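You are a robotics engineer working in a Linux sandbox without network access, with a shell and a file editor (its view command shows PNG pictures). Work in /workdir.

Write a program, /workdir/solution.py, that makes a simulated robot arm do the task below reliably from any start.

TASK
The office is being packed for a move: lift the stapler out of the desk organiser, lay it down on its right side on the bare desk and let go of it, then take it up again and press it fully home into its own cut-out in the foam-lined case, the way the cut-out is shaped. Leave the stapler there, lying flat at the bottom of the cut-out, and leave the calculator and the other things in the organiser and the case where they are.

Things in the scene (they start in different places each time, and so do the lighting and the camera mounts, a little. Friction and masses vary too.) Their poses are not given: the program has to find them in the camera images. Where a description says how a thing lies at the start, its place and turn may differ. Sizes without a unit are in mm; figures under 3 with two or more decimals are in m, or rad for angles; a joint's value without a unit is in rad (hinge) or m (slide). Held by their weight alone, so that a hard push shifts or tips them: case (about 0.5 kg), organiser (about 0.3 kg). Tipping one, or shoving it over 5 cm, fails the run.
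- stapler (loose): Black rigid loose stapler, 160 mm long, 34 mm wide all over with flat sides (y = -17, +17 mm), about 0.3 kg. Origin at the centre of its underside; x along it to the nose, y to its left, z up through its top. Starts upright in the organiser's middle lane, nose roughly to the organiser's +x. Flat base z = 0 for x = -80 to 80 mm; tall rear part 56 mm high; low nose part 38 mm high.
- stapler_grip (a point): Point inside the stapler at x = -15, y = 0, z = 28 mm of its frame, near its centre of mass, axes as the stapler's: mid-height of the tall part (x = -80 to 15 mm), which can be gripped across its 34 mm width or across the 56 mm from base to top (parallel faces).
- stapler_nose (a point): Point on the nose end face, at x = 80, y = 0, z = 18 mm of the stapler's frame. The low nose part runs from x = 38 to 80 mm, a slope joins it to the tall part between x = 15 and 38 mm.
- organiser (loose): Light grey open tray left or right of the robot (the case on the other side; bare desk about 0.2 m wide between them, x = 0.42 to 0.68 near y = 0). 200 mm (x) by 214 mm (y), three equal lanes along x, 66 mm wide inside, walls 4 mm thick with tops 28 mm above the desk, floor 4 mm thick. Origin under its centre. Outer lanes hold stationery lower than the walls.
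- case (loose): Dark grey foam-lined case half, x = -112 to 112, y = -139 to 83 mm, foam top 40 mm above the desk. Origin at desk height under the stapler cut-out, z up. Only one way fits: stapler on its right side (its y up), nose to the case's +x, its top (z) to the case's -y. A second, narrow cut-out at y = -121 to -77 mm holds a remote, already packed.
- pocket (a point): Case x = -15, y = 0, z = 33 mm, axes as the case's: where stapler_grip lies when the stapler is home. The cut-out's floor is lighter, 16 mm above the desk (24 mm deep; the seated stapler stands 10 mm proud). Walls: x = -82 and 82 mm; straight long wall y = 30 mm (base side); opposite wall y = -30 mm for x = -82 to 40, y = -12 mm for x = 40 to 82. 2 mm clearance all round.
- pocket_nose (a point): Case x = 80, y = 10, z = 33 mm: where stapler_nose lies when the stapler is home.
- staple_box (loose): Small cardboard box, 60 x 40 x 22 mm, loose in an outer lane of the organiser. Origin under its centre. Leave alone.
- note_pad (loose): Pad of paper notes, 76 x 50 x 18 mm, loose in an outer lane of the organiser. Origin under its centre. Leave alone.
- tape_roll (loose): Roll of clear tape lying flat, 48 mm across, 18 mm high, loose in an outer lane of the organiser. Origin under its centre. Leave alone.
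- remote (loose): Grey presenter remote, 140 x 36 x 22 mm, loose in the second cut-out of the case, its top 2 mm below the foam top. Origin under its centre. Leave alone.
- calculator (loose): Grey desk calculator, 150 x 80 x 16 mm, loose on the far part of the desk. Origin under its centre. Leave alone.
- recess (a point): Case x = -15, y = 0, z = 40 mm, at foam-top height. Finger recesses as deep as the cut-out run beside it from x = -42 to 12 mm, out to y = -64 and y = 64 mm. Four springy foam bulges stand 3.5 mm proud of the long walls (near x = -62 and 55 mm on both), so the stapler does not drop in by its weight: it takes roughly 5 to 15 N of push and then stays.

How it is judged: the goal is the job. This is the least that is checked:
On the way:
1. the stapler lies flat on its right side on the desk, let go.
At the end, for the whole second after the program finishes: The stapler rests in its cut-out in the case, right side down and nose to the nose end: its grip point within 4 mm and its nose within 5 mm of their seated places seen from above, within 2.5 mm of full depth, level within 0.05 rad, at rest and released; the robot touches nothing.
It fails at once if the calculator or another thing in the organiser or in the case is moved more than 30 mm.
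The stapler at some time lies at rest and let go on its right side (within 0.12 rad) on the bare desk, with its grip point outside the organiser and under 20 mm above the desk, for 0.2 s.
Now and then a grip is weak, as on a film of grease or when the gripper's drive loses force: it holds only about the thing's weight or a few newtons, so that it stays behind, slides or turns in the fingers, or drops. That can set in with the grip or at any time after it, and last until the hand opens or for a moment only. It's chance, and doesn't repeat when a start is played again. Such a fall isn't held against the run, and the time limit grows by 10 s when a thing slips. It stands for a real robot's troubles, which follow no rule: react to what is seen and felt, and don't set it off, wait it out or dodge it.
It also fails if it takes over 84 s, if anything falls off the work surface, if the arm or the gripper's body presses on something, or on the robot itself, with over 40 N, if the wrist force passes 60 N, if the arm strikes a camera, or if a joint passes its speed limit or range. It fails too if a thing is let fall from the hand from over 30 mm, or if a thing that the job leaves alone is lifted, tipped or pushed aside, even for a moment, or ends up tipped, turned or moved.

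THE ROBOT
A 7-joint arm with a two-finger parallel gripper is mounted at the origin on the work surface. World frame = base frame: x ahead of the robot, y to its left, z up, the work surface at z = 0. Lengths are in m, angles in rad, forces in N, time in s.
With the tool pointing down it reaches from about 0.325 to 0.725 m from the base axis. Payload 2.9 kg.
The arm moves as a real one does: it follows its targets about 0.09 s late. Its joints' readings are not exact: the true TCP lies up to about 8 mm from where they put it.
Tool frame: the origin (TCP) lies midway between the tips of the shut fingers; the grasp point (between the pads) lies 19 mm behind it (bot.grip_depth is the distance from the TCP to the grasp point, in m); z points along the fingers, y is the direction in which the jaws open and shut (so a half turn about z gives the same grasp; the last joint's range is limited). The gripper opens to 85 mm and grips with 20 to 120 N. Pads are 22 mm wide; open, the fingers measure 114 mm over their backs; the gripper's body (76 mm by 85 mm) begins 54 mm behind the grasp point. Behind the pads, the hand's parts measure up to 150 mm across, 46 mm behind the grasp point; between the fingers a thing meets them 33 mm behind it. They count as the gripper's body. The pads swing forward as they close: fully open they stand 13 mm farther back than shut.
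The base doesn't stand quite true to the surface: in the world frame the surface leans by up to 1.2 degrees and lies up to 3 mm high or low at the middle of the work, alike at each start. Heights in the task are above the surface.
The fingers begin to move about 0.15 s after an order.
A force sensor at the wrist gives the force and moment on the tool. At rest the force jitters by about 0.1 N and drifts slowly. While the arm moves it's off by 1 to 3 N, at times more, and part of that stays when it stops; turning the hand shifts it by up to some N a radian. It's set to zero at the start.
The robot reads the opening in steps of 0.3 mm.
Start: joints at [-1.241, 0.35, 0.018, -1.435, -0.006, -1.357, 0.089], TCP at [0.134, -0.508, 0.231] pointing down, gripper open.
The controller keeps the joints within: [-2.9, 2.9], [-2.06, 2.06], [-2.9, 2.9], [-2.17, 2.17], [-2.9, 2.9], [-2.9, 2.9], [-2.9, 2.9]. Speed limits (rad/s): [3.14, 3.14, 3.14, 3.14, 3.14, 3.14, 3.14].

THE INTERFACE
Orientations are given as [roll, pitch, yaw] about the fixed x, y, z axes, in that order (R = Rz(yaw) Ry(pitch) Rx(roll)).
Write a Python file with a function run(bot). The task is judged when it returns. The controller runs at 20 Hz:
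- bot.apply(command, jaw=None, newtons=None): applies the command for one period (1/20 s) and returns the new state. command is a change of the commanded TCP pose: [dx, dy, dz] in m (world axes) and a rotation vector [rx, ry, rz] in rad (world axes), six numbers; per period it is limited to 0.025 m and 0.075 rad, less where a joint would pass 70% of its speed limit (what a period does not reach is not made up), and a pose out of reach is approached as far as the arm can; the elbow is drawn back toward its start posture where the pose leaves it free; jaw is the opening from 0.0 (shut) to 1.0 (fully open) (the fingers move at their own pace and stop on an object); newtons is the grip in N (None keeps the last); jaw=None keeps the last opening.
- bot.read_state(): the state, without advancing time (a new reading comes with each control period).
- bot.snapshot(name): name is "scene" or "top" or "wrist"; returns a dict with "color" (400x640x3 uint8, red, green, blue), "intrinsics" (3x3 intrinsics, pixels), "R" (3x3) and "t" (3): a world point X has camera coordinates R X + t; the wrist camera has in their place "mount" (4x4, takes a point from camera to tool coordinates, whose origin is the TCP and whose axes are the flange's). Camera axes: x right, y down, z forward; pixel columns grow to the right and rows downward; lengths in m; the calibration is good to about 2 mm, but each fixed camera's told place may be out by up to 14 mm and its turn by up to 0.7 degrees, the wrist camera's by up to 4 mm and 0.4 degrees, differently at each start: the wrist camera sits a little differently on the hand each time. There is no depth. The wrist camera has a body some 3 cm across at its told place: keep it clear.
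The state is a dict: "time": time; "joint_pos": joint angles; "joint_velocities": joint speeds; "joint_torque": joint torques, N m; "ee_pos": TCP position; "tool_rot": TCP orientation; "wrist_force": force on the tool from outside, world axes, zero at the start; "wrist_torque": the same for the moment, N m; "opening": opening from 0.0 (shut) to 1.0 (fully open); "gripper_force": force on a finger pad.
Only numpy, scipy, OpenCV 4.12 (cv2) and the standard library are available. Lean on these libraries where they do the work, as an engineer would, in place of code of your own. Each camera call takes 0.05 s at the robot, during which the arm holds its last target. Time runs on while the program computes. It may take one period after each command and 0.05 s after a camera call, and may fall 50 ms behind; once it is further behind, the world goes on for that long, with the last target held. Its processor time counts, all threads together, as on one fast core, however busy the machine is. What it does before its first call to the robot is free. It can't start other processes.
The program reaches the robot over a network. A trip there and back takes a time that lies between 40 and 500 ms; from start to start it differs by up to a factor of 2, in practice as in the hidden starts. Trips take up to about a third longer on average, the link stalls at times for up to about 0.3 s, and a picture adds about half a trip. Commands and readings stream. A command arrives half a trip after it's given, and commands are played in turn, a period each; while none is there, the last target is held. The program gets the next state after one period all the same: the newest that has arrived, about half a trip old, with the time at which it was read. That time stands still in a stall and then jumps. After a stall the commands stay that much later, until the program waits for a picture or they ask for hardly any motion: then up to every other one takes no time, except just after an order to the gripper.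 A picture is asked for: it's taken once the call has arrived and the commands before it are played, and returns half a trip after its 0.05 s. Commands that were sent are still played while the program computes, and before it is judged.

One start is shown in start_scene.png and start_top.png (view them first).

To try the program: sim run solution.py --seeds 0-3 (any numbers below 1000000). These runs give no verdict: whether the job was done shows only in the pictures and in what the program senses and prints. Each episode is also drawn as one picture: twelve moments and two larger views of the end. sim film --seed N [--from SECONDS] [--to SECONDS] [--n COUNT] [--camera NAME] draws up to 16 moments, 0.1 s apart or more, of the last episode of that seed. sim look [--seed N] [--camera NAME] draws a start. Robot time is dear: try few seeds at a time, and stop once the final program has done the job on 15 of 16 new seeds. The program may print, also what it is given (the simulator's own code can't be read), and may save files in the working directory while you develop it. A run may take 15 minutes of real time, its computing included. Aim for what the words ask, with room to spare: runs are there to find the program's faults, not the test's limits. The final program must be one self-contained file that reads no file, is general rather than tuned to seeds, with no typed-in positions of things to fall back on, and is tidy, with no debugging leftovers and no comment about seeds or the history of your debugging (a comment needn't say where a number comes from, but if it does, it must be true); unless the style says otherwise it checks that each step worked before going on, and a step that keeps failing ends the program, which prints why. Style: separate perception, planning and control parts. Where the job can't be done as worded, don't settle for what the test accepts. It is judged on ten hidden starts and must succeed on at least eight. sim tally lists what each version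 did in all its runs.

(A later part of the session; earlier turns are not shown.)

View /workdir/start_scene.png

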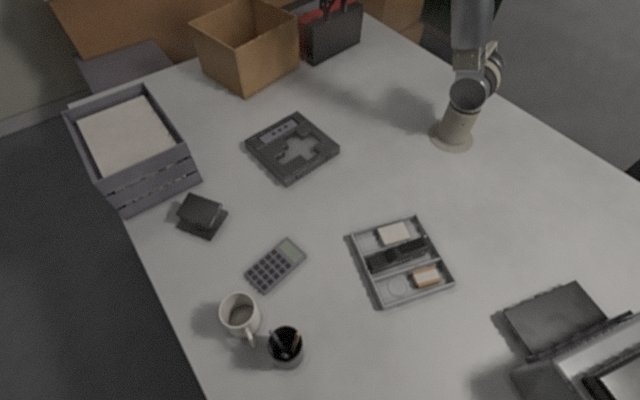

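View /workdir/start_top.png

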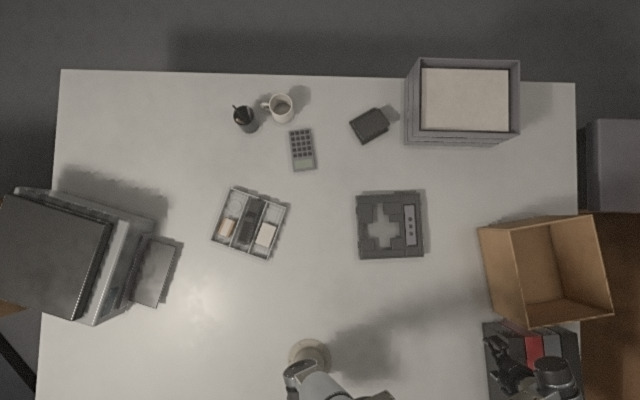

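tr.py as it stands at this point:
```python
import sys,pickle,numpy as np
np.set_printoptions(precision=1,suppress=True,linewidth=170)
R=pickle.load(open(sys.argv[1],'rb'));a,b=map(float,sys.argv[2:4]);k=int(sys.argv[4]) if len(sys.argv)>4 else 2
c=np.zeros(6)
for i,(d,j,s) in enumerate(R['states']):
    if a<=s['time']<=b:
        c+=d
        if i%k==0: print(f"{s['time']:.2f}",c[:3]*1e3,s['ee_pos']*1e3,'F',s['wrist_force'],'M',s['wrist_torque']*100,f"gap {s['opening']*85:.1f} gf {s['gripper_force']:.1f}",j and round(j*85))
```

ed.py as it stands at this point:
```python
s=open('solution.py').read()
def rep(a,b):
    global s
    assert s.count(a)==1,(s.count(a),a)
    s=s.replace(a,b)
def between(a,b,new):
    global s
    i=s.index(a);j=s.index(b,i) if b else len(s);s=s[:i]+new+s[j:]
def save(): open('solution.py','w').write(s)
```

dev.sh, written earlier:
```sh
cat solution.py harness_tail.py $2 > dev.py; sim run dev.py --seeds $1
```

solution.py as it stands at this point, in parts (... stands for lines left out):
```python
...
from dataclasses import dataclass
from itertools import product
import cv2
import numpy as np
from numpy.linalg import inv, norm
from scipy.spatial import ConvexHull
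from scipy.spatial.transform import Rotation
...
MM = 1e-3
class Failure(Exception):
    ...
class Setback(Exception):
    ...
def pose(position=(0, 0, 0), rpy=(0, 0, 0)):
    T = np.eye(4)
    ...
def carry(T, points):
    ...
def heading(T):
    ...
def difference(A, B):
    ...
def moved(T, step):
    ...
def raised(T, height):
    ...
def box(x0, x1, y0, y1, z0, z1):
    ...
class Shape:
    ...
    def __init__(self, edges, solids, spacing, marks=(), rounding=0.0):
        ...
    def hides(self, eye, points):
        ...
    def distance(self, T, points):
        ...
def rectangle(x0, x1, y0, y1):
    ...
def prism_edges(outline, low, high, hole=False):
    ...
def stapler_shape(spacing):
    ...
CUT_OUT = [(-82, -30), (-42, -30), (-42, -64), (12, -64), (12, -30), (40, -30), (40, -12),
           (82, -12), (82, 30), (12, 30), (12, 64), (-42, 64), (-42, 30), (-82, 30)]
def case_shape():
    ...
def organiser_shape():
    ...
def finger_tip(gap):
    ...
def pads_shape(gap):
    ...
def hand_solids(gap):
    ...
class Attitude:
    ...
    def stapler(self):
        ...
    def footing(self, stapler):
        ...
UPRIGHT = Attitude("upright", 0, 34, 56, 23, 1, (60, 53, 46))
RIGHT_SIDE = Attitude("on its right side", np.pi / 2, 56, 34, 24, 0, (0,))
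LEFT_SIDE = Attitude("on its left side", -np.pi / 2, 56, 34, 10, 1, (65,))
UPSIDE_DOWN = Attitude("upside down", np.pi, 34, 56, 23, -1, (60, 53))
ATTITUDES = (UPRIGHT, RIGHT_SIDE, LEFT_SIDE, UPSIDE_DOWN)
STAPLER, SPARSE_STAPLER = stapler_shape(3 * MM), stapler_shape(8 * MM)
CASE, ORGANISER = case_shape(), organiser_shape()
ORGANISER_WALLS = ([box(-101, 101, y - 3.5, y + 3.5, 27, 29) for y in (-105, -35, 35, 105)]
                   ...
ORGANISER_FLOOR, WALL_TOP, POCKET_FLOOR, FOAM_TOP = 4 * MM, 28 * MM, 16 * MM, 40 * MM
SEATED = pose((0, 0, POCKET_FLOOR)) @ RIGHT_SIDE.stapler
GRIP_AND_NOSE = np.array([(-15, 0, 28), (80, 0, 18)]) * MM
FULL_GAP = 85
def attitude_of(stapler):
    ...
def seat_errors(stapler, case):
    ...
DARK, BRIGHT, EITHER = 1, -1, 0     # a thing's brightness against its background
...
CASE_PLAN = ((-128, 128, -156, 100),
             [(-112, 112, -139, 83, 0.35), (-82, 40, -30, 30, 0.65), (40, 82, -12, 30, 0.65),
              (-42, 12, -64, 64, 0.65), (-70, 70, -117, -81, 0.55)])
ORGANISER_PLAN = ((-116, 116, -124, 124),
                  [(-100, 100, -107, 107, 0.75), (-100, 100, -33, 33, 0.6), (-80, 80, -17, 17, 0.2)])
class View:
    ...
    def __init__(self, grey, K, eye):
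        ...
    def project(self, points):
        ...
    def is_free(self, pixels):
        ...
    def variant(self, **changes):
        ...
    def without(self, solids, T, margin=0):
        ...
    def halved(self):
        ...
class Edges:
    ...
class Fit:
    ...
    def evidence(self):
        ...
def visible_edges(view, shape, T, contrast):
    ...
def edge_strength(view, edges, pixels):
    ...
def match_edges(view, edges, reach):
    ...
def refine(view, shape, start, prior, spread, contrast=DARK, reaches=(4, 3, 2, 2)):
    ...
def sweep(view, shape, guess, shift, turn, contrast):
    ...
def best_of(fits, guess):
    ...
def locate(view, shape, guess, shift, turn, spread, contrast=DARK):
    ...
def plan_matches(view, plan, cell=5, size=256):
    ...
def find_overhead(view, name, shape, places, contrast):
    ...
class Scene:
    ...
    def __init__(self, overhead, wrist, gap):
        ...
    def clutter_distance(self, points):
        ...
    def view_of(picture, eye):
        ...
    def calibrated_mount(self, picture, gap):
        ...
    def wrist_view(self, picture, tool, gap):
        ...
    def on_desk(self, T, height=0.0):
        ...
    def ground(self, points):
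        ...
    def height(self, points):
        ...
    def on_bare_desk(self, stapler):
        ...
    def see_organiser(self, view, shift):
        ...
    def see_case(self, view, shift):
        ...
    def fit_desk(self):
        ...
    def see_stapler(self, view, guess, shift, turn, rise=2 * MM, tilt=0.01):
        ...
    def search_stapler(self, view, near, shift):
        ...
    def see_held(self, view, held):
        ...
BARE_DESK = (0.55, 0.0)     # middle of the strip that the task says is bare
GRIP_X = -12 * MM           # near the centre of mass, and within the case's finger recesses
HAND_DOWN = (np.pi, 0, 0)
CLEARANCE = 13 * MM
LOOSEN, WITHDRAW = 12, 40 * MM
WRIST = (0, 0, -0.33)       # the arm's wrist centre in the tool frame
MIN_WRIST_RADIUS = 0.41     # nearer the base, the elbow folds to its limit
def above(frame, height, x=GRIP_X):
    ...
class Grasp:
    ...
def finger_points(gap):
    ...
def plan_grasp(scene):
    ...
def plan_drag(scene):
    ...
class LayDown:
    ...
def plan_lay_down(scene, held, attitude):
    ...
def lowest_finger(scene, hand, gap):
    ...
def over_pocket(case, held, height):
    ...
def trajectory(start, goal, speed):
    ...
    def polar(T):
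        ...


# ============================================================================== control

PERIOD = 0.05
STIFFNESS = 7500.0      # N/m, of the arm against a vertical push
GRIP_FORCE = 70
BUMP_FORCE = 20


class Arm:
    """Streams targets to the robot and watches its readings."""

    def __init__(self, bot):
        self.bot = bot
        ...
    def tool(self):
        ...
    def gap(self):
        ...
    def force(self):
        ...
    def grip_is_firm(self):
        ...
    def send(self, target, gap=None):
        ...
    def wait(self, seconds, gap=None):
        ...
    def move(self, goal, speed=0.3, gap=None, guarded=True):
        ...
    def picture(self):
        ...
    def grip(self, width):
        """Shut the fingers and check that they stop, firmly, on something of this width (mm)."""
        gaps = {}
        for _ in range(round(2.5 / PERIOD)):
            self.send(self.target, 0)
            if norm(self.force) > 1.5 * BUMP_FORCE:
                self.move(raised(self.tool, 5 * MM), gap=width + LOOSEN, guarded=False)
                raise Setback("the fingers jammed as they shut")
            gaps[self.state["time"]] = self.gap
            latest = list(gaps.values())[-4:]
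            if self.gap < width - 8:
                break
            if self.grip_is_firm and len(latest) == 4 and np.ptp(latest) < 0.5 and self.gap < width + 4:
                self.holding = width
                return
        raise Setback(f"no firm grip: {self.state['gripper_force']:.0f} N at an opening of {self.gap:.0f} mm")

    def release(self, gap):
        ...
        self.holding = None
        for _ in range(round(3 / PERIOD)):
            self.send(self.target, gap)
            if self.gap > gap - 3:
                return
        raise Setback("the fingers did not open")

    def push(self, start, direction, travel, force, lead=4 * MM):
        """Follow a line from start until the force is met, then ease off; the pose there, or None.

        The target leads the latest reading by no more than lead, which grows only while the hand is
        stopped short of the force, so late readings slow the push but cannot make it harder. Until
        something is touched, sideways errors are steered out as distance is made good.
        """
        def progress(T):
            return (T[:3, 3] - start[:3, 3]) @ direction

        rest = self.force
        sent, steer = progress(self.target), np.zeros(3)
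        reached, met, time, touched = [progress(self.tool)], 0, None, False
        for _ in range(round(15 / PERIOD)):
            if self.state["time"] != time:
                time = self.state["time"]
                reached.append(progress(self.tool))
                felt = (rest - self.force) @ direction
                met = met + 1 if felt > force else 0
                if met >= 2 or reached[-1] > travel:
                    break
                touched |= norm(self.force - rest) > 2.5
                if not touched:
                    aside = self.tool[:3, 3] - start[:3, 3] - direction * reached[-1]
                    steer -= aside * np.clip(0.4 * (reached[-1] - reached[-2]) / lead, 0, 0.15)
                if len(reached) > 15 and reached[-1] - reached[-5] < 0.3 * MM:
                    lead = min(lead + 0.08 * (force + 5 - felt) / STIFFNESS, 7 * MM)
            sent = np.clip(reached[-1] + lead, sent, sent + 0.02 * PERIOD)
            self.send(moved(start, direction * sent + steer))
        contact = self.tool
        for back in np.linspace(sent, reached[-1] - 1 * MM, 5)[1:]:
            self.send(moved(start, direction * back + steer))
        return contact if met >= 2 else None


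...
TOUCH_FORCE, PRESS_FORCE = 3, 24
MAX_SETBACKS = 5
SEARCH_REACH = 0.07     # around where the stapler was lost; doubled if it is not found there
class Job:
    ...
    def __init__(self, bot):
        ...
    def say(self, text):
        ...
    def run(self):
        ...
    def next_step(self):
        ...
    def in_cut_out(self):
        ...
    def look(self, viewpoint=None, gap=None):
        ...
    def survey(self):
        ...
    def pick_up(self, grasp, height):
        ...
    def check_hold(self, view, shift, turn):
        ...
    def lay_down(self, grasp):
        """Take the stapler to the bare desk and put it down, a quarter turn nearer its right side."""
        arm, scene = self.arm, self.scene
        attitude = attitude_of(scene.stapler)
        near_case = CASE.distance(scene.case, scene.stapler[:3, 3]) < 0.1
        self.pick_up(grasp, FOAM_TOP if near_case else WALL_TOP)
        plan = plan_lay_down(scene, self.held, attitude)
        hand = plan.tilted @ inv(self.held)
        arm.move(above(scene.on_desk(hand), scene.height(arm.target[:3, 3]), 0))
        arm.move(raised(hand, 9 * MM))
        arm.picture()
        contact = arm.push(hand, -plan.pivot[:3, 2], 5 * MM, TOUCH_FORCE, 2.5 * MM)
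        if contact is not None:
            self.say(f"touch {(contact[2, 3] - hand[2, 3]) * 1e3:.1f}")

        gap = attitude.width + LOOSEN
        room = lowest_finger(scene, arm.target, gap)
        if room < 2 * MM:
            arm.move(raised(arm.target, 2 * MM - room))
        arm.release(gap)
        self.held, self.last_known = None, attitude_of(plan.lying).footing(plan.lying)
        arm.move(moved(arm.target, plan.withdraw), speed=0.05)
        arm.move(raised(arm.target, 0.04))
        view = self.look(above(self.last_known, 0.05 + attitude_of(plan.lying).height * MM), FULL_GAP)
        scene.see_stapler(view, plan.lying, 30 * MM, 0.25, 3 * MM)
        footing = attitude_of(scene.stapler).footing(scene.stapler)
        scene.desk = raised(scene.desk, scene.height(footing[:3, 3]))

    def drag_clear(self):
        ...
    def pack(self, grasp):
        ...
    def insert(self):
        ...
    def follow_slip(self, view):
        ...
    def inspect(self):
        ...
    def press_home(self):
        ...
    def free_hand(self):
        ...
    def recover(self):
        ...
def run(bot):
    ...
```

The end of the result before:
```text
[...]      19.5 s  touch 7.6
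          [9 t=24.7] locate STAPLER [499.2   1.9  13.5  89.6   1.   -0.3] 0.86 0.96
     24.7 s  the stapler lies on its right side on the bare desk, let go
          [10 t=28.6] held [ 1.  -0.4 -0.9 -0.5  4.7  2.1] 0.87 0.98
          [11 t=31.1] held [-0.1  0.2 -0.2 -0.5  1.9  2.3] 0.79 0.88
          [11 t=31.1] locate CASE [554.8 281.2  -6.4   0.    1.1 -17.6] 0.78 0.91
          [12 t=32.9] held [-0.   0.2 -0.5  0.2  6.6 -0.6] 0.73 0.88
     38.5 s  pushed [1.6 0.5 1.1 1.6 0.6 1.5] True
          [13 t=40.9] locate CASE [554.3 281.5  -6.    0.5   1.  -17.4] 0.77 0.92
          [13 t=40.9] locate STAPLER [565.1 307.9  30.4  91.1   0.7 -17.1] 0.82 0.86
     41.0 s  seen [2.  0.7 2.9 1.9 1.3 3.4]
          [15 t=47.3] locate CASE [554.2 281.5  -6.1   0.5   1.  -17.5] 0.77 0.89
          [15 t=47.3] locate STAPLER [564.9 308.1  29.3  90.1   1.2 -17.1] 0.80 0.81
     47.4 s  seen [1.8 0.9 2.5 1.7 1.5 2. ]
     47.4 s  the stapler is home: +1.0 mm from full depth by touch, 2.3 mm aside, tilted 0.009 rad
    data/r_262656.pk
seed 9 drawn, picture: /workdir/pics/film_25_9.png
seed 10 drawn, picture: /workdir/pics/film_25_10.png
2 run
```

```bash
cd /workdir; python3 tr.py data/r_262854.pk 38.6 39.9 1; python3 - <<'E'
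import pickle,glob,numpy as np,os
for f in sorted(glob.glob('data/r_*.pk'),key=os.path.getmtime)[1:]:
    S=[s for _,_,s in pickle.load(open(f,'rb'))['states']]
    F=np.array([np.linalg.norm(s['wrist_force']) for s in S]);g=np.array([s['gripper_force'] for s in S])
    k=np.flatnonzero((g[1:]>50)&(g[:-1]<=50))
    print(f,'max',F.max().round(),S[F.argmax()]['time'],[(round(S[i]['time'],1),round(S[i]['opening']*85),float(F[i-2:i+8].max().round())) for i in k])
E
python3 tr.py data/r_262081.pk 36 37.8 1
```

```text
38.62 [0. 0. 0.] [367.2 -28.9   5.6] F [-0.3  0.1  0.2] M [-0.6  0.  -0.5] gap 80.0 gf 0.0 0.0
38.67 [0. 0. 0.] [367.1 -29.    5.4] F [-0.3  0.5  0.4] M [-1.3 -0.1  0.1] gap 80.0 gf 0.0 0.0
38.73 [0. 0. 0.] [367.  -29.    5.4] F [-0.3  0.2  0.1] M [-1.6  0.1  1. ] gap 78.7 gf 0.0 0.0
38.78 [0. 0. 0.] [366.9 -29.    5.3] F [-0.5  0.2  0.3] M [-0.8  0.6 -0.6] gap 72.0 gf 0.0 0.0
38.83 [0. 0. 0.] [366.8 -29.    5.3] F [-0.3  0.5  0.4] M [-0.9 -0.8 -0.9] gap 65.2 gf 0.0 0.0
38.88 [0. 0. 0.] [366.7 -28.9   5.2] F [0.1 1.5 8.2] M [114.9   1.3  -1. ] gap 57.8 gf 4.7 0.0
38.93 [0. 0. 0.] [367.4 -28.4   5.6] F [ 0.2  6.4 30.7] M [ 86.8 -41.7  -0.2] gap 54.4 gf 82.3 0.0
38.98 [0. 0. 0.] [367.4 -28.4   5.6] F [ 0.   2.9 10. ] M [37.4 -2.9 -0.2] gap 54.4 gf 79.2 68
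39.03 [0.1 0.  0.2] [367.3 -28.4   5.6] F [ 0.5  3.  12.9] M [47.2  0.3 -1.3] gap 54.4 gf 79.4 68
39.08 [0.2 0.  0.4] [367.4 -28.5   5.6] F [ 0.6  2.9 12.6] M [36.   1.8  0. ] gap 54.4 gf 79.5 68
39.13 [0.3 0.  0.9] [367.4 -28.4   5.6] F [ 0.7  3.  12.4] M [36.   2.4 -0.7] gap 54.4 gf 79.3 68
39.18 [0.5 0.  1.4] [367.1 -28.5   5.4] F [2.9 0.5 0.7] M [  2.8 -36.5  -1.1] gap 56.0 gf 3.1 68
39.23 [0.7 0.  2.1] [365.5 -29.    5.2] F [-0.2 -0.4 -1. ] M [-5.5 -3.6  1.7] gap 62.7 gf 0.0 68
39.27 [1.  0.1 2.8] [366.3 -29.3   5.3] F [-0.1  0.2 -0. ] M [-2.1 -2.7 -0. ] gap 67.4 gf 0.0 68
39.33 [1.3 0.1 3.6] [366.4 -29.5   5.4] F [-0.1  0.1  0.4] M [-1.2 -1.9 -0.8] gap 68.0 gf 0.0 68
39.38 [1.5 0.1 4.3] [365.6 -29.5   5.4] F [-0.8  0.3 -0.2] M [-1.5  1.2 -0.7] gap 68.0 gf 0.0 68
39.43 [1.7 0.1 4.8] [365.  -29.5   5.8] F [-0.7  0.4  0.2] M [-1.5  0.8 -1. ] gap 68.0 gf 0.0 68
39.48 [1.8 0.1 5.2] [365.2 -29.4   6.1] F [-0.6  0.2  0.4] M [-1.9  0.1  0.9] gap 68.0 gf 0.0 68
39.53 [1.9 0.1 5.5] [365.9 -29.2   7. ] F [-0.9  0.4 -0.2] M [-0.7 -0.7  0.5] gap 68.0 gf 0.0 68
39.58 [2.  0.1 5.6] [366.7 -29.1   7.9] F [-0.2  0.2  0.1] M [-0.8 -1.5  0.1] gap 68.0 gf 0.0 68
39.63 [2.  0.1 5.7] [367.3 -29.    8.7] F [-0.6  0.   0.2] M [-0.9 -0.6  0.1] gap 68.0 gf 0.0 68
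39.67 [2.  0.1 5.7] [367.7 -29.    9.3] F [-0.5 -0.1  0.2] M [-0.9 -0.8 -0.5] gap 68.0 gf 0.0 None
39.73 [2.  0.1 5.7] [368.2 -29.    9.9] F [-0.7  0.4  0.1] M [-1.7 -0.6 -0.4] gap 68.0 gf 0.0 None
39.78 [2.  0.1 5.7] [368.5 -28.9  10.2] F [-0.2  0.1 -0. ] M [-1.7 -0.5  0.3] gap 68.0 gf 0.0 None
39.83 [2.  0.1 5.7] [368.6 -28.9  10.4] F [-0.4  0.1 -0.3] M [-1.2 -1.1 -0.5] gap 68.0 gf 0.0 None
39.88 [2.  0.1 5.7] [368.8 -28.9  10.6] F [-0.5  0.   0.2] M [-1.3 -0.1  0.6] gap 68.0 gf 0.0 None
data/r_253869.pk max 23.0 32.825 [(7.4, 40, 9.0), (22.0, 56, 11.0)]
data/r_256756.pk max 29.0 41.9083 [(7.3, 38, 7.0), (21.6, 60, 16.0)]
data/r_257200.pk max 33.0 77.5833 [(9.2, 36, 7.0), (23.5, 59, 12.0), (40.2, 60, 14.0), (60.2, 62, 7.0)]
data/r_257312.pk max 64.0 39.6667 [(8.1, 39, 6.0), (22.7, 60, 10.0), (39.6, 47, 64.0), (55.5, 62, 7.0)]
data/r_259572.pk max 34.0 38.0833 [(10.2, 35, 8.0), (24.2, 60, 10.0)]
data/r_259805.pk max 28.0 52.0 [(10.7, 38, 5.0), (25.0, 60, 11.0), (34.8, 58, 5.0)]
data/r_259820.pk max 27.0 52.65 [(12.4, 34, 9.0), (27.9, 60, 9.0), (38.1, 59, 3.0)]
data/r_261075.pk max 11.0 1.6083 [(10.0, 34, 7.0)]
data/r_261169.pk max 28.0 41.525 [(11.4, 36, 7.0), (23.4, 57, 3.0)]
data/r_262081.pk max 36.0 31.325 [(9.9, 40, 12.0), (22.0, 57, 5.0)]
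data/r_262656.pk max 29.0 44.925 [(12.8, 34, 10.0), (13.5, 34, 4.0), (27.0, 59, 7.0)]
data/r_262854.pk max 31.0 38.9333 [(11.0, 35, 6.0), (11.6, 35, 4.0), (23.4, 34, 9.0), (38.9, 58, 31.0), (46.9, 59, 5.0)]
36.00 [-0.  0. -1.] [ 431.3 -186.4   61.7] F [-0.6 -0.   0.3] M [-0.4 -0.   0.6] gap 0.0 gf 0.0 None
36.06 [-0.  0. -2.] [ 431.5 -186.5   61.3] F [-0.8 -0.1  0.1] M [-0.8 -0.6  0.8] gap 0.0 gf 0.0 None
36.11 [-0.   0.  -2.5] [ 431.8 -186.6   60.6] F [-0.3 -0.2  0.9] M [-1.1 -0.   0.4] gap 0.0 gf 0.0 None
36.16 [-0.1  0.  -3.1] [ 431.7 -186.6   59.7] F [-0.4 -0.4  0.7] M [-0.8 -0.4 -0.1] gap 0.0 gf 0.0 None
36.21 [-0.1  0.  -4.1] [ 431.5 -186.6   58.6] F [-0.9 -0.1  0.7] M [-0.2 -0.4  0.2] gap 0.0 gf 0.0 None
36.26 [-0.1  0.  -5.1] [ 431.5 -186.6   57.8] F [-0.7 -0.1  0.6] M [-0.3 -0.2  0.4] gap 0.0 gf 0.0 None
36.30 [-0.1  0.  -5.9] [ 431.5 -186.6   57.3] F [-0.5  0.   0.6] M [ 0.1  0.1 -0.1] gap 0.0 gf 0.0 None
36.36 [-0.1  0.1 -6.4] [ 431.5 -186.6   56.5] F [-0.4  0.4  0.5] M [-1.   0.2  0.2] gap 0.0 gf 0.0 None
36.41 [-0.1  0.1 -7.3] [ 431.5 -186.6   55.6] F [-0.5  0.3  0.2] M [-0.5  0.8  1.5] gap 0.0 gf 0.0 None
36.46 [-0.2  0.1 -8.1] [ 431.4 -186.7   54.7] F [-0.8 -0.2  0.2] M [-0.9  0.1  1.5] gap 0.0 gf 0.0 None
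36.51 [-0.2  0.1 -9.1] [ 431.4 -186.6   53.9] F [-0.8  0.   0.8] M [-0.8  0.5  0.7] gap 0.0 gf 0.0 None
36.56 [-0.2  0.1 -9.9] [ 431.4 -186.4   53.1] F [-0.7  0.1  0.2] M [0.4 0.9 0.7] gap 0.0 gf 0.0 None
36.60 [ -0.2   0.1 -10.6] [ 431.4 -186.4   52.5] F [-0.9 -0.1  0.4] M [0.3 0.2 0.3] gap 0.0 gf 0.0 None
36.66 [ -0.2   0.1 -11.3] [ 431.4 -186.4   51.5] F [-0.6  0.2  0.2] M [0.6 0.1 0. ] gap 0.0 gf 0.0 None
36.71 [ -0.2   0.1 -12.3] [ 431.4 -186.4   50.6] F [-0.6  0.1  0.3] M [-0.9  0.4  0. ] gap 0.0 gf 0.0 None
36.76 [ -0.3   0.1 -13.1] [ 431.4 -186.4   49.8] F [-0.6 -0.3  0.5] M [-0.1  0.3 -0.3] gap 0.0 gf 0.0 None
36.80 [ -0.3   0.1 -13.9] [ 431.3 -186.5   49.2] F [-0.7  0.1  0.5] M [-0.4  0.7  0.2] gap 0.0 gf 0.0 None
36.86 [ -0.3   0.1 -14.5] [ 431.3 -186.5   49. ] F [-0.4  0.6  7.9] M [7.9 1.2 0.7] gap 0.0 gf 3.5 None
36.90 [ -0.3   0.1 -14.7] [ 431.4 -186.6   49. ] F [-1.7  1.4 14.8] M [21.7 25.4 -0.3] gap 0.0 gf 7.1 None
36.96 [ -0.3   0.1 -14.7] [ 431.3 -186.5   48.9] F [-3.9  2.  21.3] M [37.6 68.4 -0.5] gap 0.0 gf 10.4 None
37.00 [ -0.3   0.1 -14.8] [ 431.4 -186.6   48.9] F [-5.   2.7 25.5] M [48.4 93.4 -0.5] gap 0.0 gf 12.5 None
37.04 [ -0.3   0.1 -14.9] [ 431.4 -186.5   48.8] F [-5.9  3.  27.7] M [ 58.3 108.2  -0.4] gap 0.0 gf 13.7 None
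37.11 [ -0.3   0.1 -13.6] [ 431.4 -186.5   48.8] F [-6.5  3.  28.3] M [ 62.4 120.1  -1.5] gap 0.0 gf 13.9 None
37.17 [ -0.2   0.1 -12.4] [ 431.3 -186.5   48.8] F [-6.9  3.4 28.2] M [ 62.8 127.   -0.9] gap 0.0 gf 13.9 None
37.21 [ -0.2   0.1 -11.1] [ 431.4 -186.5   48.8] F [-6.8  3.3 28. ] M [ 62.2 129.6  -1.3] gap 0.0 gf 13.7 None
37.26 [-0.2  0.1 -9.9] [ 431.4 -186.5   48.8] F [-6.7  3.2 27.3] M [ 59.3 130.   -1.2] gap 0.0 gf 13.4 None
37.30 [-0.2  0.1 -9.6] [ 431.4 -186.5   48.8] F [-6.9  3.4 27. ] M [ 62.4 128.9  -2.3] gap 0.0 gf 13.4 None
37.37 [-0.2  0.1 -8.7] [ 431.3 -186.5   48.8] F [-5.7  2.9 25.9] M [ 53.1 109.2  -1.1] gap 0.0 gf 12.7 None
37.41 [-0.2  0.1 -6.9] [ 431.3 -186.6   48.9] F [-3.7  1.9 23.4] M [36.2 67.2 -1.2] gap 0.0 gf 11.5 None
37.47 [-0.2  0.1 -4.2] [ 431.3 -186.5   48.9] F [-1.8  0.8 18.8] M [15.4 24.7 -0.5] gap 0.0 gf 9.2 None
37.52 [-0.2  0.1 -0.6] [ 431.3 -186.5   48.9] F [-0.2 -0.3 14.3] M [-6.4 -1.6  0.6] gap 0.0 gf 7.0 None
37.56 [-0.2  0.1  3.9] [ 431.3 -186.5   49. ] F [-0.7 -0.9  7.9] M [-18.4   3.1   0.7] gap 0.0 gf 3.8 None
37.61 [-0.2  0.1  9. ] [ 430.2 -185.8   49.2] F [ 0.1 -0.5  0.2] M [-3.1 -6.   1.4] gap 0.0 gf 0.0 None
37.66 [-0.2  0.1 14. ] [ 427.6 -185.5   50.6] F [-1.6 -1.  -0.3] M [-9.8  4.  -0.2] gap 0.0 gf 0.0 None
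37.71 [-0.2  0.1 18.5] [ 426.7 -184.4   54.1] F [-0.6  0.5 -0.4] M [3.1 1.7 0.2] gap 0.0 gf 0.0 None
37.76 [-0.2  0.1 22.1] [ 427.5 -184.3   59.3] F [0.2 0.6 0.2] M [0.5 0.2 0. ] gap 0.0 gf 0.0 None
```

```bash
cd /workdir; python3 - <<'E'
from ed import *
between("        gaps = {}\n","            gaps[self.state",'''        gaps = {}
        for gap in np.arange(width + 10, width - 90, -2.0):
            self.send(self.target, gap if gap > width - 6 else 0)
            if norm(self.force) > JAM_FORCE:
                self.move(raised(self.tool, 5 * MM), gap=width + LOOSEN, guarded=False)
                raise Setback("the fingers jammed as they shut")
''')
rep('"""Shut the fingers and check','"""Shut the fingers gently and check')
rep("BUMP_FORCE = 20\n","BUMP_FORCE, JAM_FORCE = 20, 35\n")
rep('''                if len(reached) > 15 and reached[-1] - reached[-5] < 0.3 * MM:
                    lead = min(lead + 0.08 * (force + 5 - felt) / STIFFNESS, 7 * MM)
            sent = np.clip(reached[-1] + lead, sent''','''                stopped = len(reached) > 15 and reached[-1] - reached[-5] < 0.3 * MM
                extra += 0.08 * (force + 5 - felt) / STIFFNESS if stopped else -0.1 * MM
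                extra = np.clip(extra, 0, 3 * MM)
            sent = np.clip(reached[-1] + lead + extra, sent''')
rep("sent, steer = progress(self.target), np.zeros(3)","sent, extra, steer = progress(self.target), 0.0, np.zeros(3)")
rep("lead=4 * MM","lead=3.7 * MM")
rep("arm.move(raised(hand, 9 * MM))","arm.move(raised(hand, 15 * MM))")
rep("-plan.pivot[:3, 2], 5 * MM, TOUCH_FORCE","-plan.pivot[:3, 2], 7 * MM, TOUCH_FORCE")
rep("room = lowest_finger(scene, arm.target, gap)","room = min(lowest_finger(scene, T, gap) for T in (hand, arm.target))")
save()
E
(cat h_drop.py; echo "_NP=0;_N=1;_COND=lambda S,p:abs(abs(S['tool_rot'][0])-np.pi)>.15") > h3.py
(cat h_drop.py; echo "_NP=0;_N=2;_COND=lambda S,p:norm((S['ee_pos']-p)[:2])>.05") > h4.py
(cat h_drop.py; echo "_NP=0;_N=2;_COND=lambda S,p:norm((S['ee_pos']-p)[:2])>.15 and S['ee_pos'][2]<.046") > h5.py
sh dev.sh 11 h3.py; sh dev.sh 12 h4.py; sh dev.sh 13 h5.py
```

```text
seed 11: stopped at 84.00 s: out of time (84.0 s, 1.88 s of it while the program computed)
  peaks (forces smoothed over 0.04 s; joint_speed as a share of its limit): {'wrist_N': 11.56, 'joint_speed': 0.3}
  printed:
          [3 t=4.7] locate CASE [514.6 245.7  -5.4  -0.3   0.7 -24. ] 0.78 0.86
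          [4 t=7.7] locate ORGANISER [ 395.6 -371.6    1.5   -0.5    0.8  -20.9] 0.84 0.99
          [5 t=9.4] locate ORGANISER [ 395.8 -371.8    1.6   -0.7    0.9  -20.9] 0.80 0.95
          [5 t=9.4] locate STAPLER [ 397.1 -374.8    4.9   -0.7    0.9  -19.4] 0.78 0.84
          [6 t=12.8] held [ 0.2  0.  -0.1 -0.3 -0.7  1.8] 0.81 0.88
    INJECT 15.8417 [487.  -20.3  67.7]
     16.5 s  setback: the stapler slipped out of the fingers
          search [497.7 -11.5  -3.1  -0.4   1.    0.3] [497.2  -2.9  13.9 -90.4   1.    2.1]
          [9 t=22.4] locate STAPLER [498.2  -3.6  14.4 -90.3   1.2   1.9] 0.88 0.97
     22.5 s  found the stapler again, on its left side
          [10 t=27.2] held [ 2.3  0.2  0.6  0.7 -0.3  1.3] 0.87 0.95
     32.6 s  touch 2.3
          [12 t=38.5] locate STAPLER [515.3  13.    1.5  -0.3   1.    0.3] 0.60 0.59
     38.6 s  setback: the stapler is not where it was expected
          search [499.9 -17.   -3.   -0.4   1.   -0. ] [498.6  -3.1  13.9 -90.4   1.    0. ]
          [15 t=43.0] locate STAPLER [498.1  -3.3  14.4 -90.3   1.2  -0. ] 0.87 0.97
     43.1 s  found the stapler again, on its left side
          [16 t=48.1] held [ 2.5  0.2  0.7  0.7 -0.8  0.2] 0.87 0.96
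     53.5 s  touch 2.2
          [18 t=60.0] locate STAPLER [513.6  13.9  -0.3  -0.3   1.    0.4] 0.58 0.50
     60.0 s  setback: the stapler is not where it was expected
          search [499.9 -17.   -3.   -0.4   1.   -0. ] [498.4  -3.2  13.9 -90.4   1.   -0.2]
          [21 t=64.5] locate STAPLER [498.2  -3.1  14.8 -90.3   1.2  -0.3] 0.88 0.97
     64.6 s  found the stapler again, on its left side
          [22 t=69.1] held [ 2.5  0.2  0.3  0.8  0.1 -1. ] 0.87 0.96
     74.6 s  touch 2.1
          [24 t=80.6] locate STAPLER [513.8  13.2  -0.3  -0.4   1.   -0.3] 0.51 0.49
     80.6 s  setback: the stapler is not where it was expected
          search [499.9 -17.   -3.   -0.4   1.   -0. ] [498.5  -3.6  13.9 -90.4   1.   -0.1]
    data/r_264146.pk
seed 11 drawn, picture: /workdir/pics/film_26_11.png
1 run
seed 12: ran (72.36 s, 2.53 s of it while the program computed)
  peaks (forces smoothed over 0.04 s; joint_speed as a share of its limit): {'wrist_N': 30.23, 'joint_speed': 0.46}
  printed:
          [2 t=3.1] locate CASE [ 424.  -205.7   -2.5    0.3    0.5  -16.2] 0.76 0.80
          [3 t=5.9] locate ORGANISER [605.1 269.1  -3.4  -0.6   0.6 -42.8] 0.82 0.99
          [4 t=7.5] locate ORGANISER [605.2 268.5  -3.7  -0.9   0.8 -42.8] 0.80 0.96
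          [4 t=7.5] locate STAPLER [605.9 256.8  -0.1  -0.9   0.8 -45.7] 0.73 0.80
          [5 t=11.4] held [-0.3  0.3  0.1 -0.4 -1.5  5.2] 0.79 0.84
     17.6 s  touch 2.3
          [7 t=22.7] locate STAPLER [409.7 135.3  16.   90.2   0.9  -0.2] 0.89 0.95
     22.8 s  the stapler lies on its right side on the bare desk, let go
          [8 t=26.7] held [ 0.9 -0.   0.1  0.1 -2.2  0.4] 0.87 0.98
    INJECT 27.4583 [420.9  57.2  64.7]
     28.0 s  setback: the stapler slipped out of the fingers
          search [452.7  27.1  -1.9   0.1   0.8  -5.9] [460.1 -49.   18.9 -98.1   0.   -9.5]
          [12 t=33.7] locate STAPLER [461.2 -49.6  15.9 -99.7  -2.5  -9.8] 0.56 0.54
     33.8 s  setback: the stapler is not where it was expected
          search [452.7  27.1  -1.9   0.1   0.8  -5.9] [464.7 -22.2  14.8  90.    0.8  -9.7]
          [15 t=39.7] locate STAPLER [465.3 -21.5  15.7  90.1   1.   -9.6] 0.89 0.96
     39.7 s  found the stapler again, on its right side
          [16 t=44.9] held [ 1.6 -0.   0.3 -0.1 -1.   1.9] 0.87 0.98
     45.5 s  setback: the stapler slipped out of the fingers
          search [468.8 -37.1  -2.3   0.    0.8  -9.7] [469.  -46.9  14.7  90.    0.8 -11.6]
          [20 t=50.8] locate STAPLER [469.4 -45.8  15.4  90.    0.9 -11.7] 0.77 0.93
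     50.9 s  found the stapler again, on its right side
          [21 t=56.0] held [ 1.7  0.   0.   0.1 -4.1  0.4] 0.87 0.98
          [22 t=57.8] held [-0.1 -0.  -0.7  1.  -4.4 -1.4] 0.77 0.98
          [22 t=57.8] locate CASE [ 424.8 -205.5   -2.2    0.3    0.8  -16.2] 0.77 0.89
          [23 t=59.4] held [-0.1  0.  -0.1  0.9 -1.8 -0.2] 0.76 0.86
     63.2 s  pushed [ 1.2 -0.4  1.9  1.2 -0.4  2. ] True
          [24 t=65.5] locate CASE [ 424.3 -205.9   -1.6    0.7    0.8  -16.1] 0.77 0.86
          [24 t=65.5] locate STAPLER [ 434.7 -179.3   34.6   90.5    0.2  -16.2] 0.78 0.89
     65.5 s  seen [2.1 1.  2.8 2.1 0.8 3.8]
          [26 t=70.9] locate CASE [ 424.3 -206.1   -1.4    0.9    0.8  -16. ] 0.77 0.87
          [26 t=70.9] locate STAPLER [ 434.9 -179.3   34.4   90.7    0.7  -16.2] 0.79 0.87
     71.0 s  seen [2.2 1.3 2.4 2.2 1.  2.6]
     71.0 s  the stapler is home: +0.6 mm from full depth by touch, 2.5 mm aside, tilted 0.004 rad
    data/r_265033.pk
seed 12 drawn, picture: /workdir/pics/film_27_12.png
1 run
seed 13: ran (44.93 s, 0.62 s of it while the program computed)
  peaks (forces smoothed over 0.04 s; joint_speed as a share of its limit): {'wrist_N': 29.03, 'joint_speed': 0.32}
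  printed:
          [2 t=3.0] locate CASE [ 410.9 -245.    -1.9   -0.     0.4  -12. ] 0.77 0.83
          [3 t=5.9] locate ORGANISER [526.6 320.4  -1.8  -0.3   0.5 -18.1] 0.84 0.99
          [4 t=7.8] locate ORGANISER [525.9 322.   -2.2  -0.5   0.7 -18. ] 0.82 0.98
          [4 t=7.8] locate STAPLER [535.3 315.1   0.8  -0.5   0.6 -21.4] 0.77 0.86
          [5 t=11.8] held [-0.4  0.   0.9  0.1 -5.6 -0.3] 0.84 0.91
     18.5 s  touch 2.2
          [7 t=23.9] locate STAPLER [499.   74.5  14.4  90.    0.7   0.4] 0.86 0.97
     24.0 s  the stapler lies on its right side on the bare desk, let go
          [8 t=28.0] held [-0.4 -0.2  0.5  0.2 -1.8  3.2] 0.85 0.98
          [9 t=30.3] held [ 0.3 -0.1  0.4  0.2 -2.8 -1.1] 0.72 0.84
          [9 t=30.3] locate CASE [ 411.9 -245.    -1.8   -0.2    0.7  -11.8] 0.79 0.94
          [10 t=32.0] held [ 0.  -0.1  0.4  0.1 -1.7 -0.6] 0.75 0.83
    INJECT 33.1667 [ 400.9 -242.8   45.6]
     35.6 s  pushed [1.5 0.8 3.  1.5 0.8 3.2] True
          [11 t=38.0] locate CASE [ 411.8 -244.6   -1.2    0.4    0.7  -11.7] 0.78 0.87
          [11 t=38.0] locate STAPLER [ 419.1 -216.1   33.8   89.9   -0.8  -11.9] 0.80 0.90
     38.0 s  seen [0.9 1.6 1.7 0.9 1.4 4. ]
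          [13 t=43.5] locate CASE [ 411.5 -244.9   -1.     0.6    0.6  -11.7] 0.78 0.88
          [13 t=43.5] locate STAPLER [ 418.9 -216.9   33.8   90.8   -0.7  -11.8] 0.79 0.90
     43.5 s  seen [1.2 1.2 1.1 1.2 1.2 3.3]
     43.5 s  the stapler is home: +0.5 mm from full depth by touch, 1.7 mm aside, tilted 0.024 rad
    data/r_265527.pk
seed 13 drawn, picture: /workdir/pics/film_28_13.png
1 run
```

```bash
cd /workdir; sim film --seed 11 --from 32.2 --to 35.2 --n 16 --camera wrist; python3 tr.py data/r_264146.pk 31.8 35.3 2
```

View /workdir/pics/part_1_11.png

```text
picture: /workdir/pics/part_1_11.png
31.82 [ 0.1 -0.  -0.7] [485.6  -6.   39.5] F [ 0.1 -0.6 -3.7] M [-121.4    1.3    2.3] gap 53.8 gf 74.3 None
31.92 [ 0.2 -0.  -1.8] [485.6  -6.   38.4] F [ 0.5 -0.6 -3.6] M [-120.2   -0.     0.3] gap 53.8 gf 74.3 None
32.01 [ 0.3 -0.1 -3.1] [485.5  -5.9  37.1] F [ 0.4 -0.5 -3.5] M [-121.1   -0.     2.1] gap 53.8 gf 74.3 None
32.11 [ 0.5 -0.2 -4.6] [485.5  -5.8  35.9] F [ 0.1 -0.7 -3.3] M [-121.7    0.5    2.2] gap 53.8 gf 74.3 None
32.23 [ 0.6 -0.2 -5.8] [485.4  -5.7  34.3] F [-0.1 -0.7 -3.1] M [-121.5    0.3    1.4] gap 53.8 gf 74.3 None
32.33 [ 0.8 -0.3 -7. ] [485.3  -5.5  33.5] F [-0.2 -2.2  0.5] M [-66.8  -8.9  10. ] gap 53.8 gf 74.7 None
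32.42 [ 0.8 -0.3 -6.4] [485.2  -5.5  33.4] F [-0.9 -5.   7.8] M [ 28.5 -13.4  17.2] gap 53.8 gf 75.3 None
32.52 [ 0.8 -0.3 -4.7] [485.2  -5.6  33.3] F [-0.2 -6.   9.6] M [ 55.9 -19.6   4.9] gap 53.8 gf 75.6 None
32.62 [ 0.8 -0.3 -3.8] [485.2  -5.6  33.4] F [-0.7 -5.   8.2] M [ 38.6 -10.7  11.3] gap 53.8 gf 75.3 None
32.73 [ 0.8 -0.3 -3.5] [485.3  -5.6  33.4] F [-1.4 -4.9  7.1] M [24.7 -9.6 25.7] gap 53.8 gf 75.2 None
32.82 [ 0.8 -0.3 -2.8] [485.3  -5.6  33.4] F [-1.7 -4.4  6.5] M [18.2 -8.6 33.6] gap 53.8 gf 75.2 None
32.92 [ 0.8 -0.3 -1.8] [485.3  -5.6  33.4] F [-1.9 -3.9  6.1] M [10.5 -5.8 40.6] gap 53.8 gf 75.1 None
33.02 [ 0.8 -0.3 -0.8] [485.3  -5.7  33.4] F [-2.5 -3.5  5.4] M [ 3.8 -4.3 47.6] gap 53.8 gf 75.0 None
33.12 [ 0.8 -0.3 -0.1] [485.5  -5.5  33.5] F [-2.7 -2.5  3.9] M [-13.5  -6.4  43.7] gap 53.8 gf 74.9 None
33.23 [ 0.8 -0.3  0.2] [485.8  -5.6  34.1] F [-0.3 -0.3 -2.7] M [-106.2   -2.     7.8] gap 53.8 gf 74.4 None
33.33 [ 0.8 -0.3  0.2] [486.4  -6.1  35.1] F [-0.2 -0.7 -3.5] M [-122.     1.     1.9] gap 53.8 gf 74.3 68
33.42 [ 0.8 -0.3  0.2] [486.6  -6.2  36.3] F [ 0.1 -0.7 -3.7] M [-121.7    1.     1.5] gap 53.8 gf 74.3 68
33.52 [ 0.8 -0.3  0.2] [486.6  -6.1  37. ] F [ 0.3 -0.5 -3.4] M [-121.4    1.4    1.3] gap 53.8 gf 74.3 68
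33.62 [ 0.8 -0.3  0.2] [486.7  -6.2  37.8] F [-0.1 -0.5 -0.1] M [-58.7   1.1   2.8] gap 65.5 gf 0.0 68
33.73 [ 0.8 -0.5  0.2] [487.   -6.   38.4] F [-0.1 -0.5 -0.2] M [-58.9   0.9  -0.4] gap 68.0 gf 0.0 None
33.83 [ 0.9 -1.3  0.2] [486.9  -6.2  38.3] F [ 0.2 -0.7 -0.1] M [-59.4   1.    1.2] gap 68.0 gf 0.0 None
33.92 [ 0.9 -2.7  0.3] [486.5  -6.5  38.2] F [ 0.4 -0.6 -0.1] M [-60.    0.1   1.2] gap 68.0 gf 0.0 None
34.02 [ 1.  -4.7  0.3] [486.3  -7.1  38. ] F [ 0.1 -0.7  0. ] M [-58.2   0.2   0.3] gap 68.0 gf 0.0 None
34.12 [ 1.1 -7.4  0.3] [485.9  -8.2  37.8] F [ 0.4 -0.9 -0.3] M [-60.9  -1.   -1.4] gap 68.0 gf 0.0 None
34.23 [  1.1 -10.7   0.3] [485.3 -10.3  38.5] F [-0.1 -0.6 -0.1] M [-57.7   0.5   1.2] gap 68.0 gf 0.0 None
34.32 [  1.2 -14.6   0.3] [486.3 -13.4  39.4] F [-0.1 -0.4  0.1] M [-58.6   0.5   0. ] gap 68.0 gf 0.0 None
34.42 [  1.2 -19.1   0.4] [486.8 -17.   39.6] F [-0.3 -0.3 -0.1] M [-58.4  -0.1   0.3] gap 68.0 gf 0.0 None
34.52 [  1.2 -23.8   0.4] [487.  -21.   39.1] F [-0.3 -0.4  0.3] M [-59.8   0.9   1.3] gap 68.0 gf 0.0 None
34.62 [  1.2 -28.1   0.4] [487.  -25.   38.8] F [ 0.  -0.6 -0.3] M [-58.5   0.5   0.4] gap 68.0 gf 0.0 None
34.73 [  1.1 -31.7   0.5] [487.  -29.9  38.6] F [ 0.2 -0.3 -0.4] M [-59.4  -0.1   0.2] gap 68.0 gf 0.0 None
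34.82 [  1.  -34.6   0.5] [487.  -33.7  38.5] F [ 0.4 -0.3 -0.2] M [-59.4   0.4   1.2] gap 68.0 gf 0.0 None
34.92 [  0.9 -37.    0.5] [486.9 -37.3  38.4] F [ 0.5 -0.9 -0.1] M [-59.1   1.6   0.2] gap 68.0 gf 0.0 None
35.02 [  0.9 -38.7   0.5] [486.7 -40.6  38.3] F [ 0.4 -0.6 -0.3] M [-58.6   0.2   1. ] gap 68.0 gf 0.0 None
35.12 [  0.8 -39.8   0.5] [486.5 -43.1  38.2] F [ 0.3 -0.1  0. ] M [-59.8   0.3   0.5] gap 68.0 gf 0.0 None
35.23 [  0.8 -40.3   0.5] [486.3 -45.   38. ] F [0.1 0.1 0.1] M [-59.2   0.9   0.8] gap 68.0 gf 0.0 None
```

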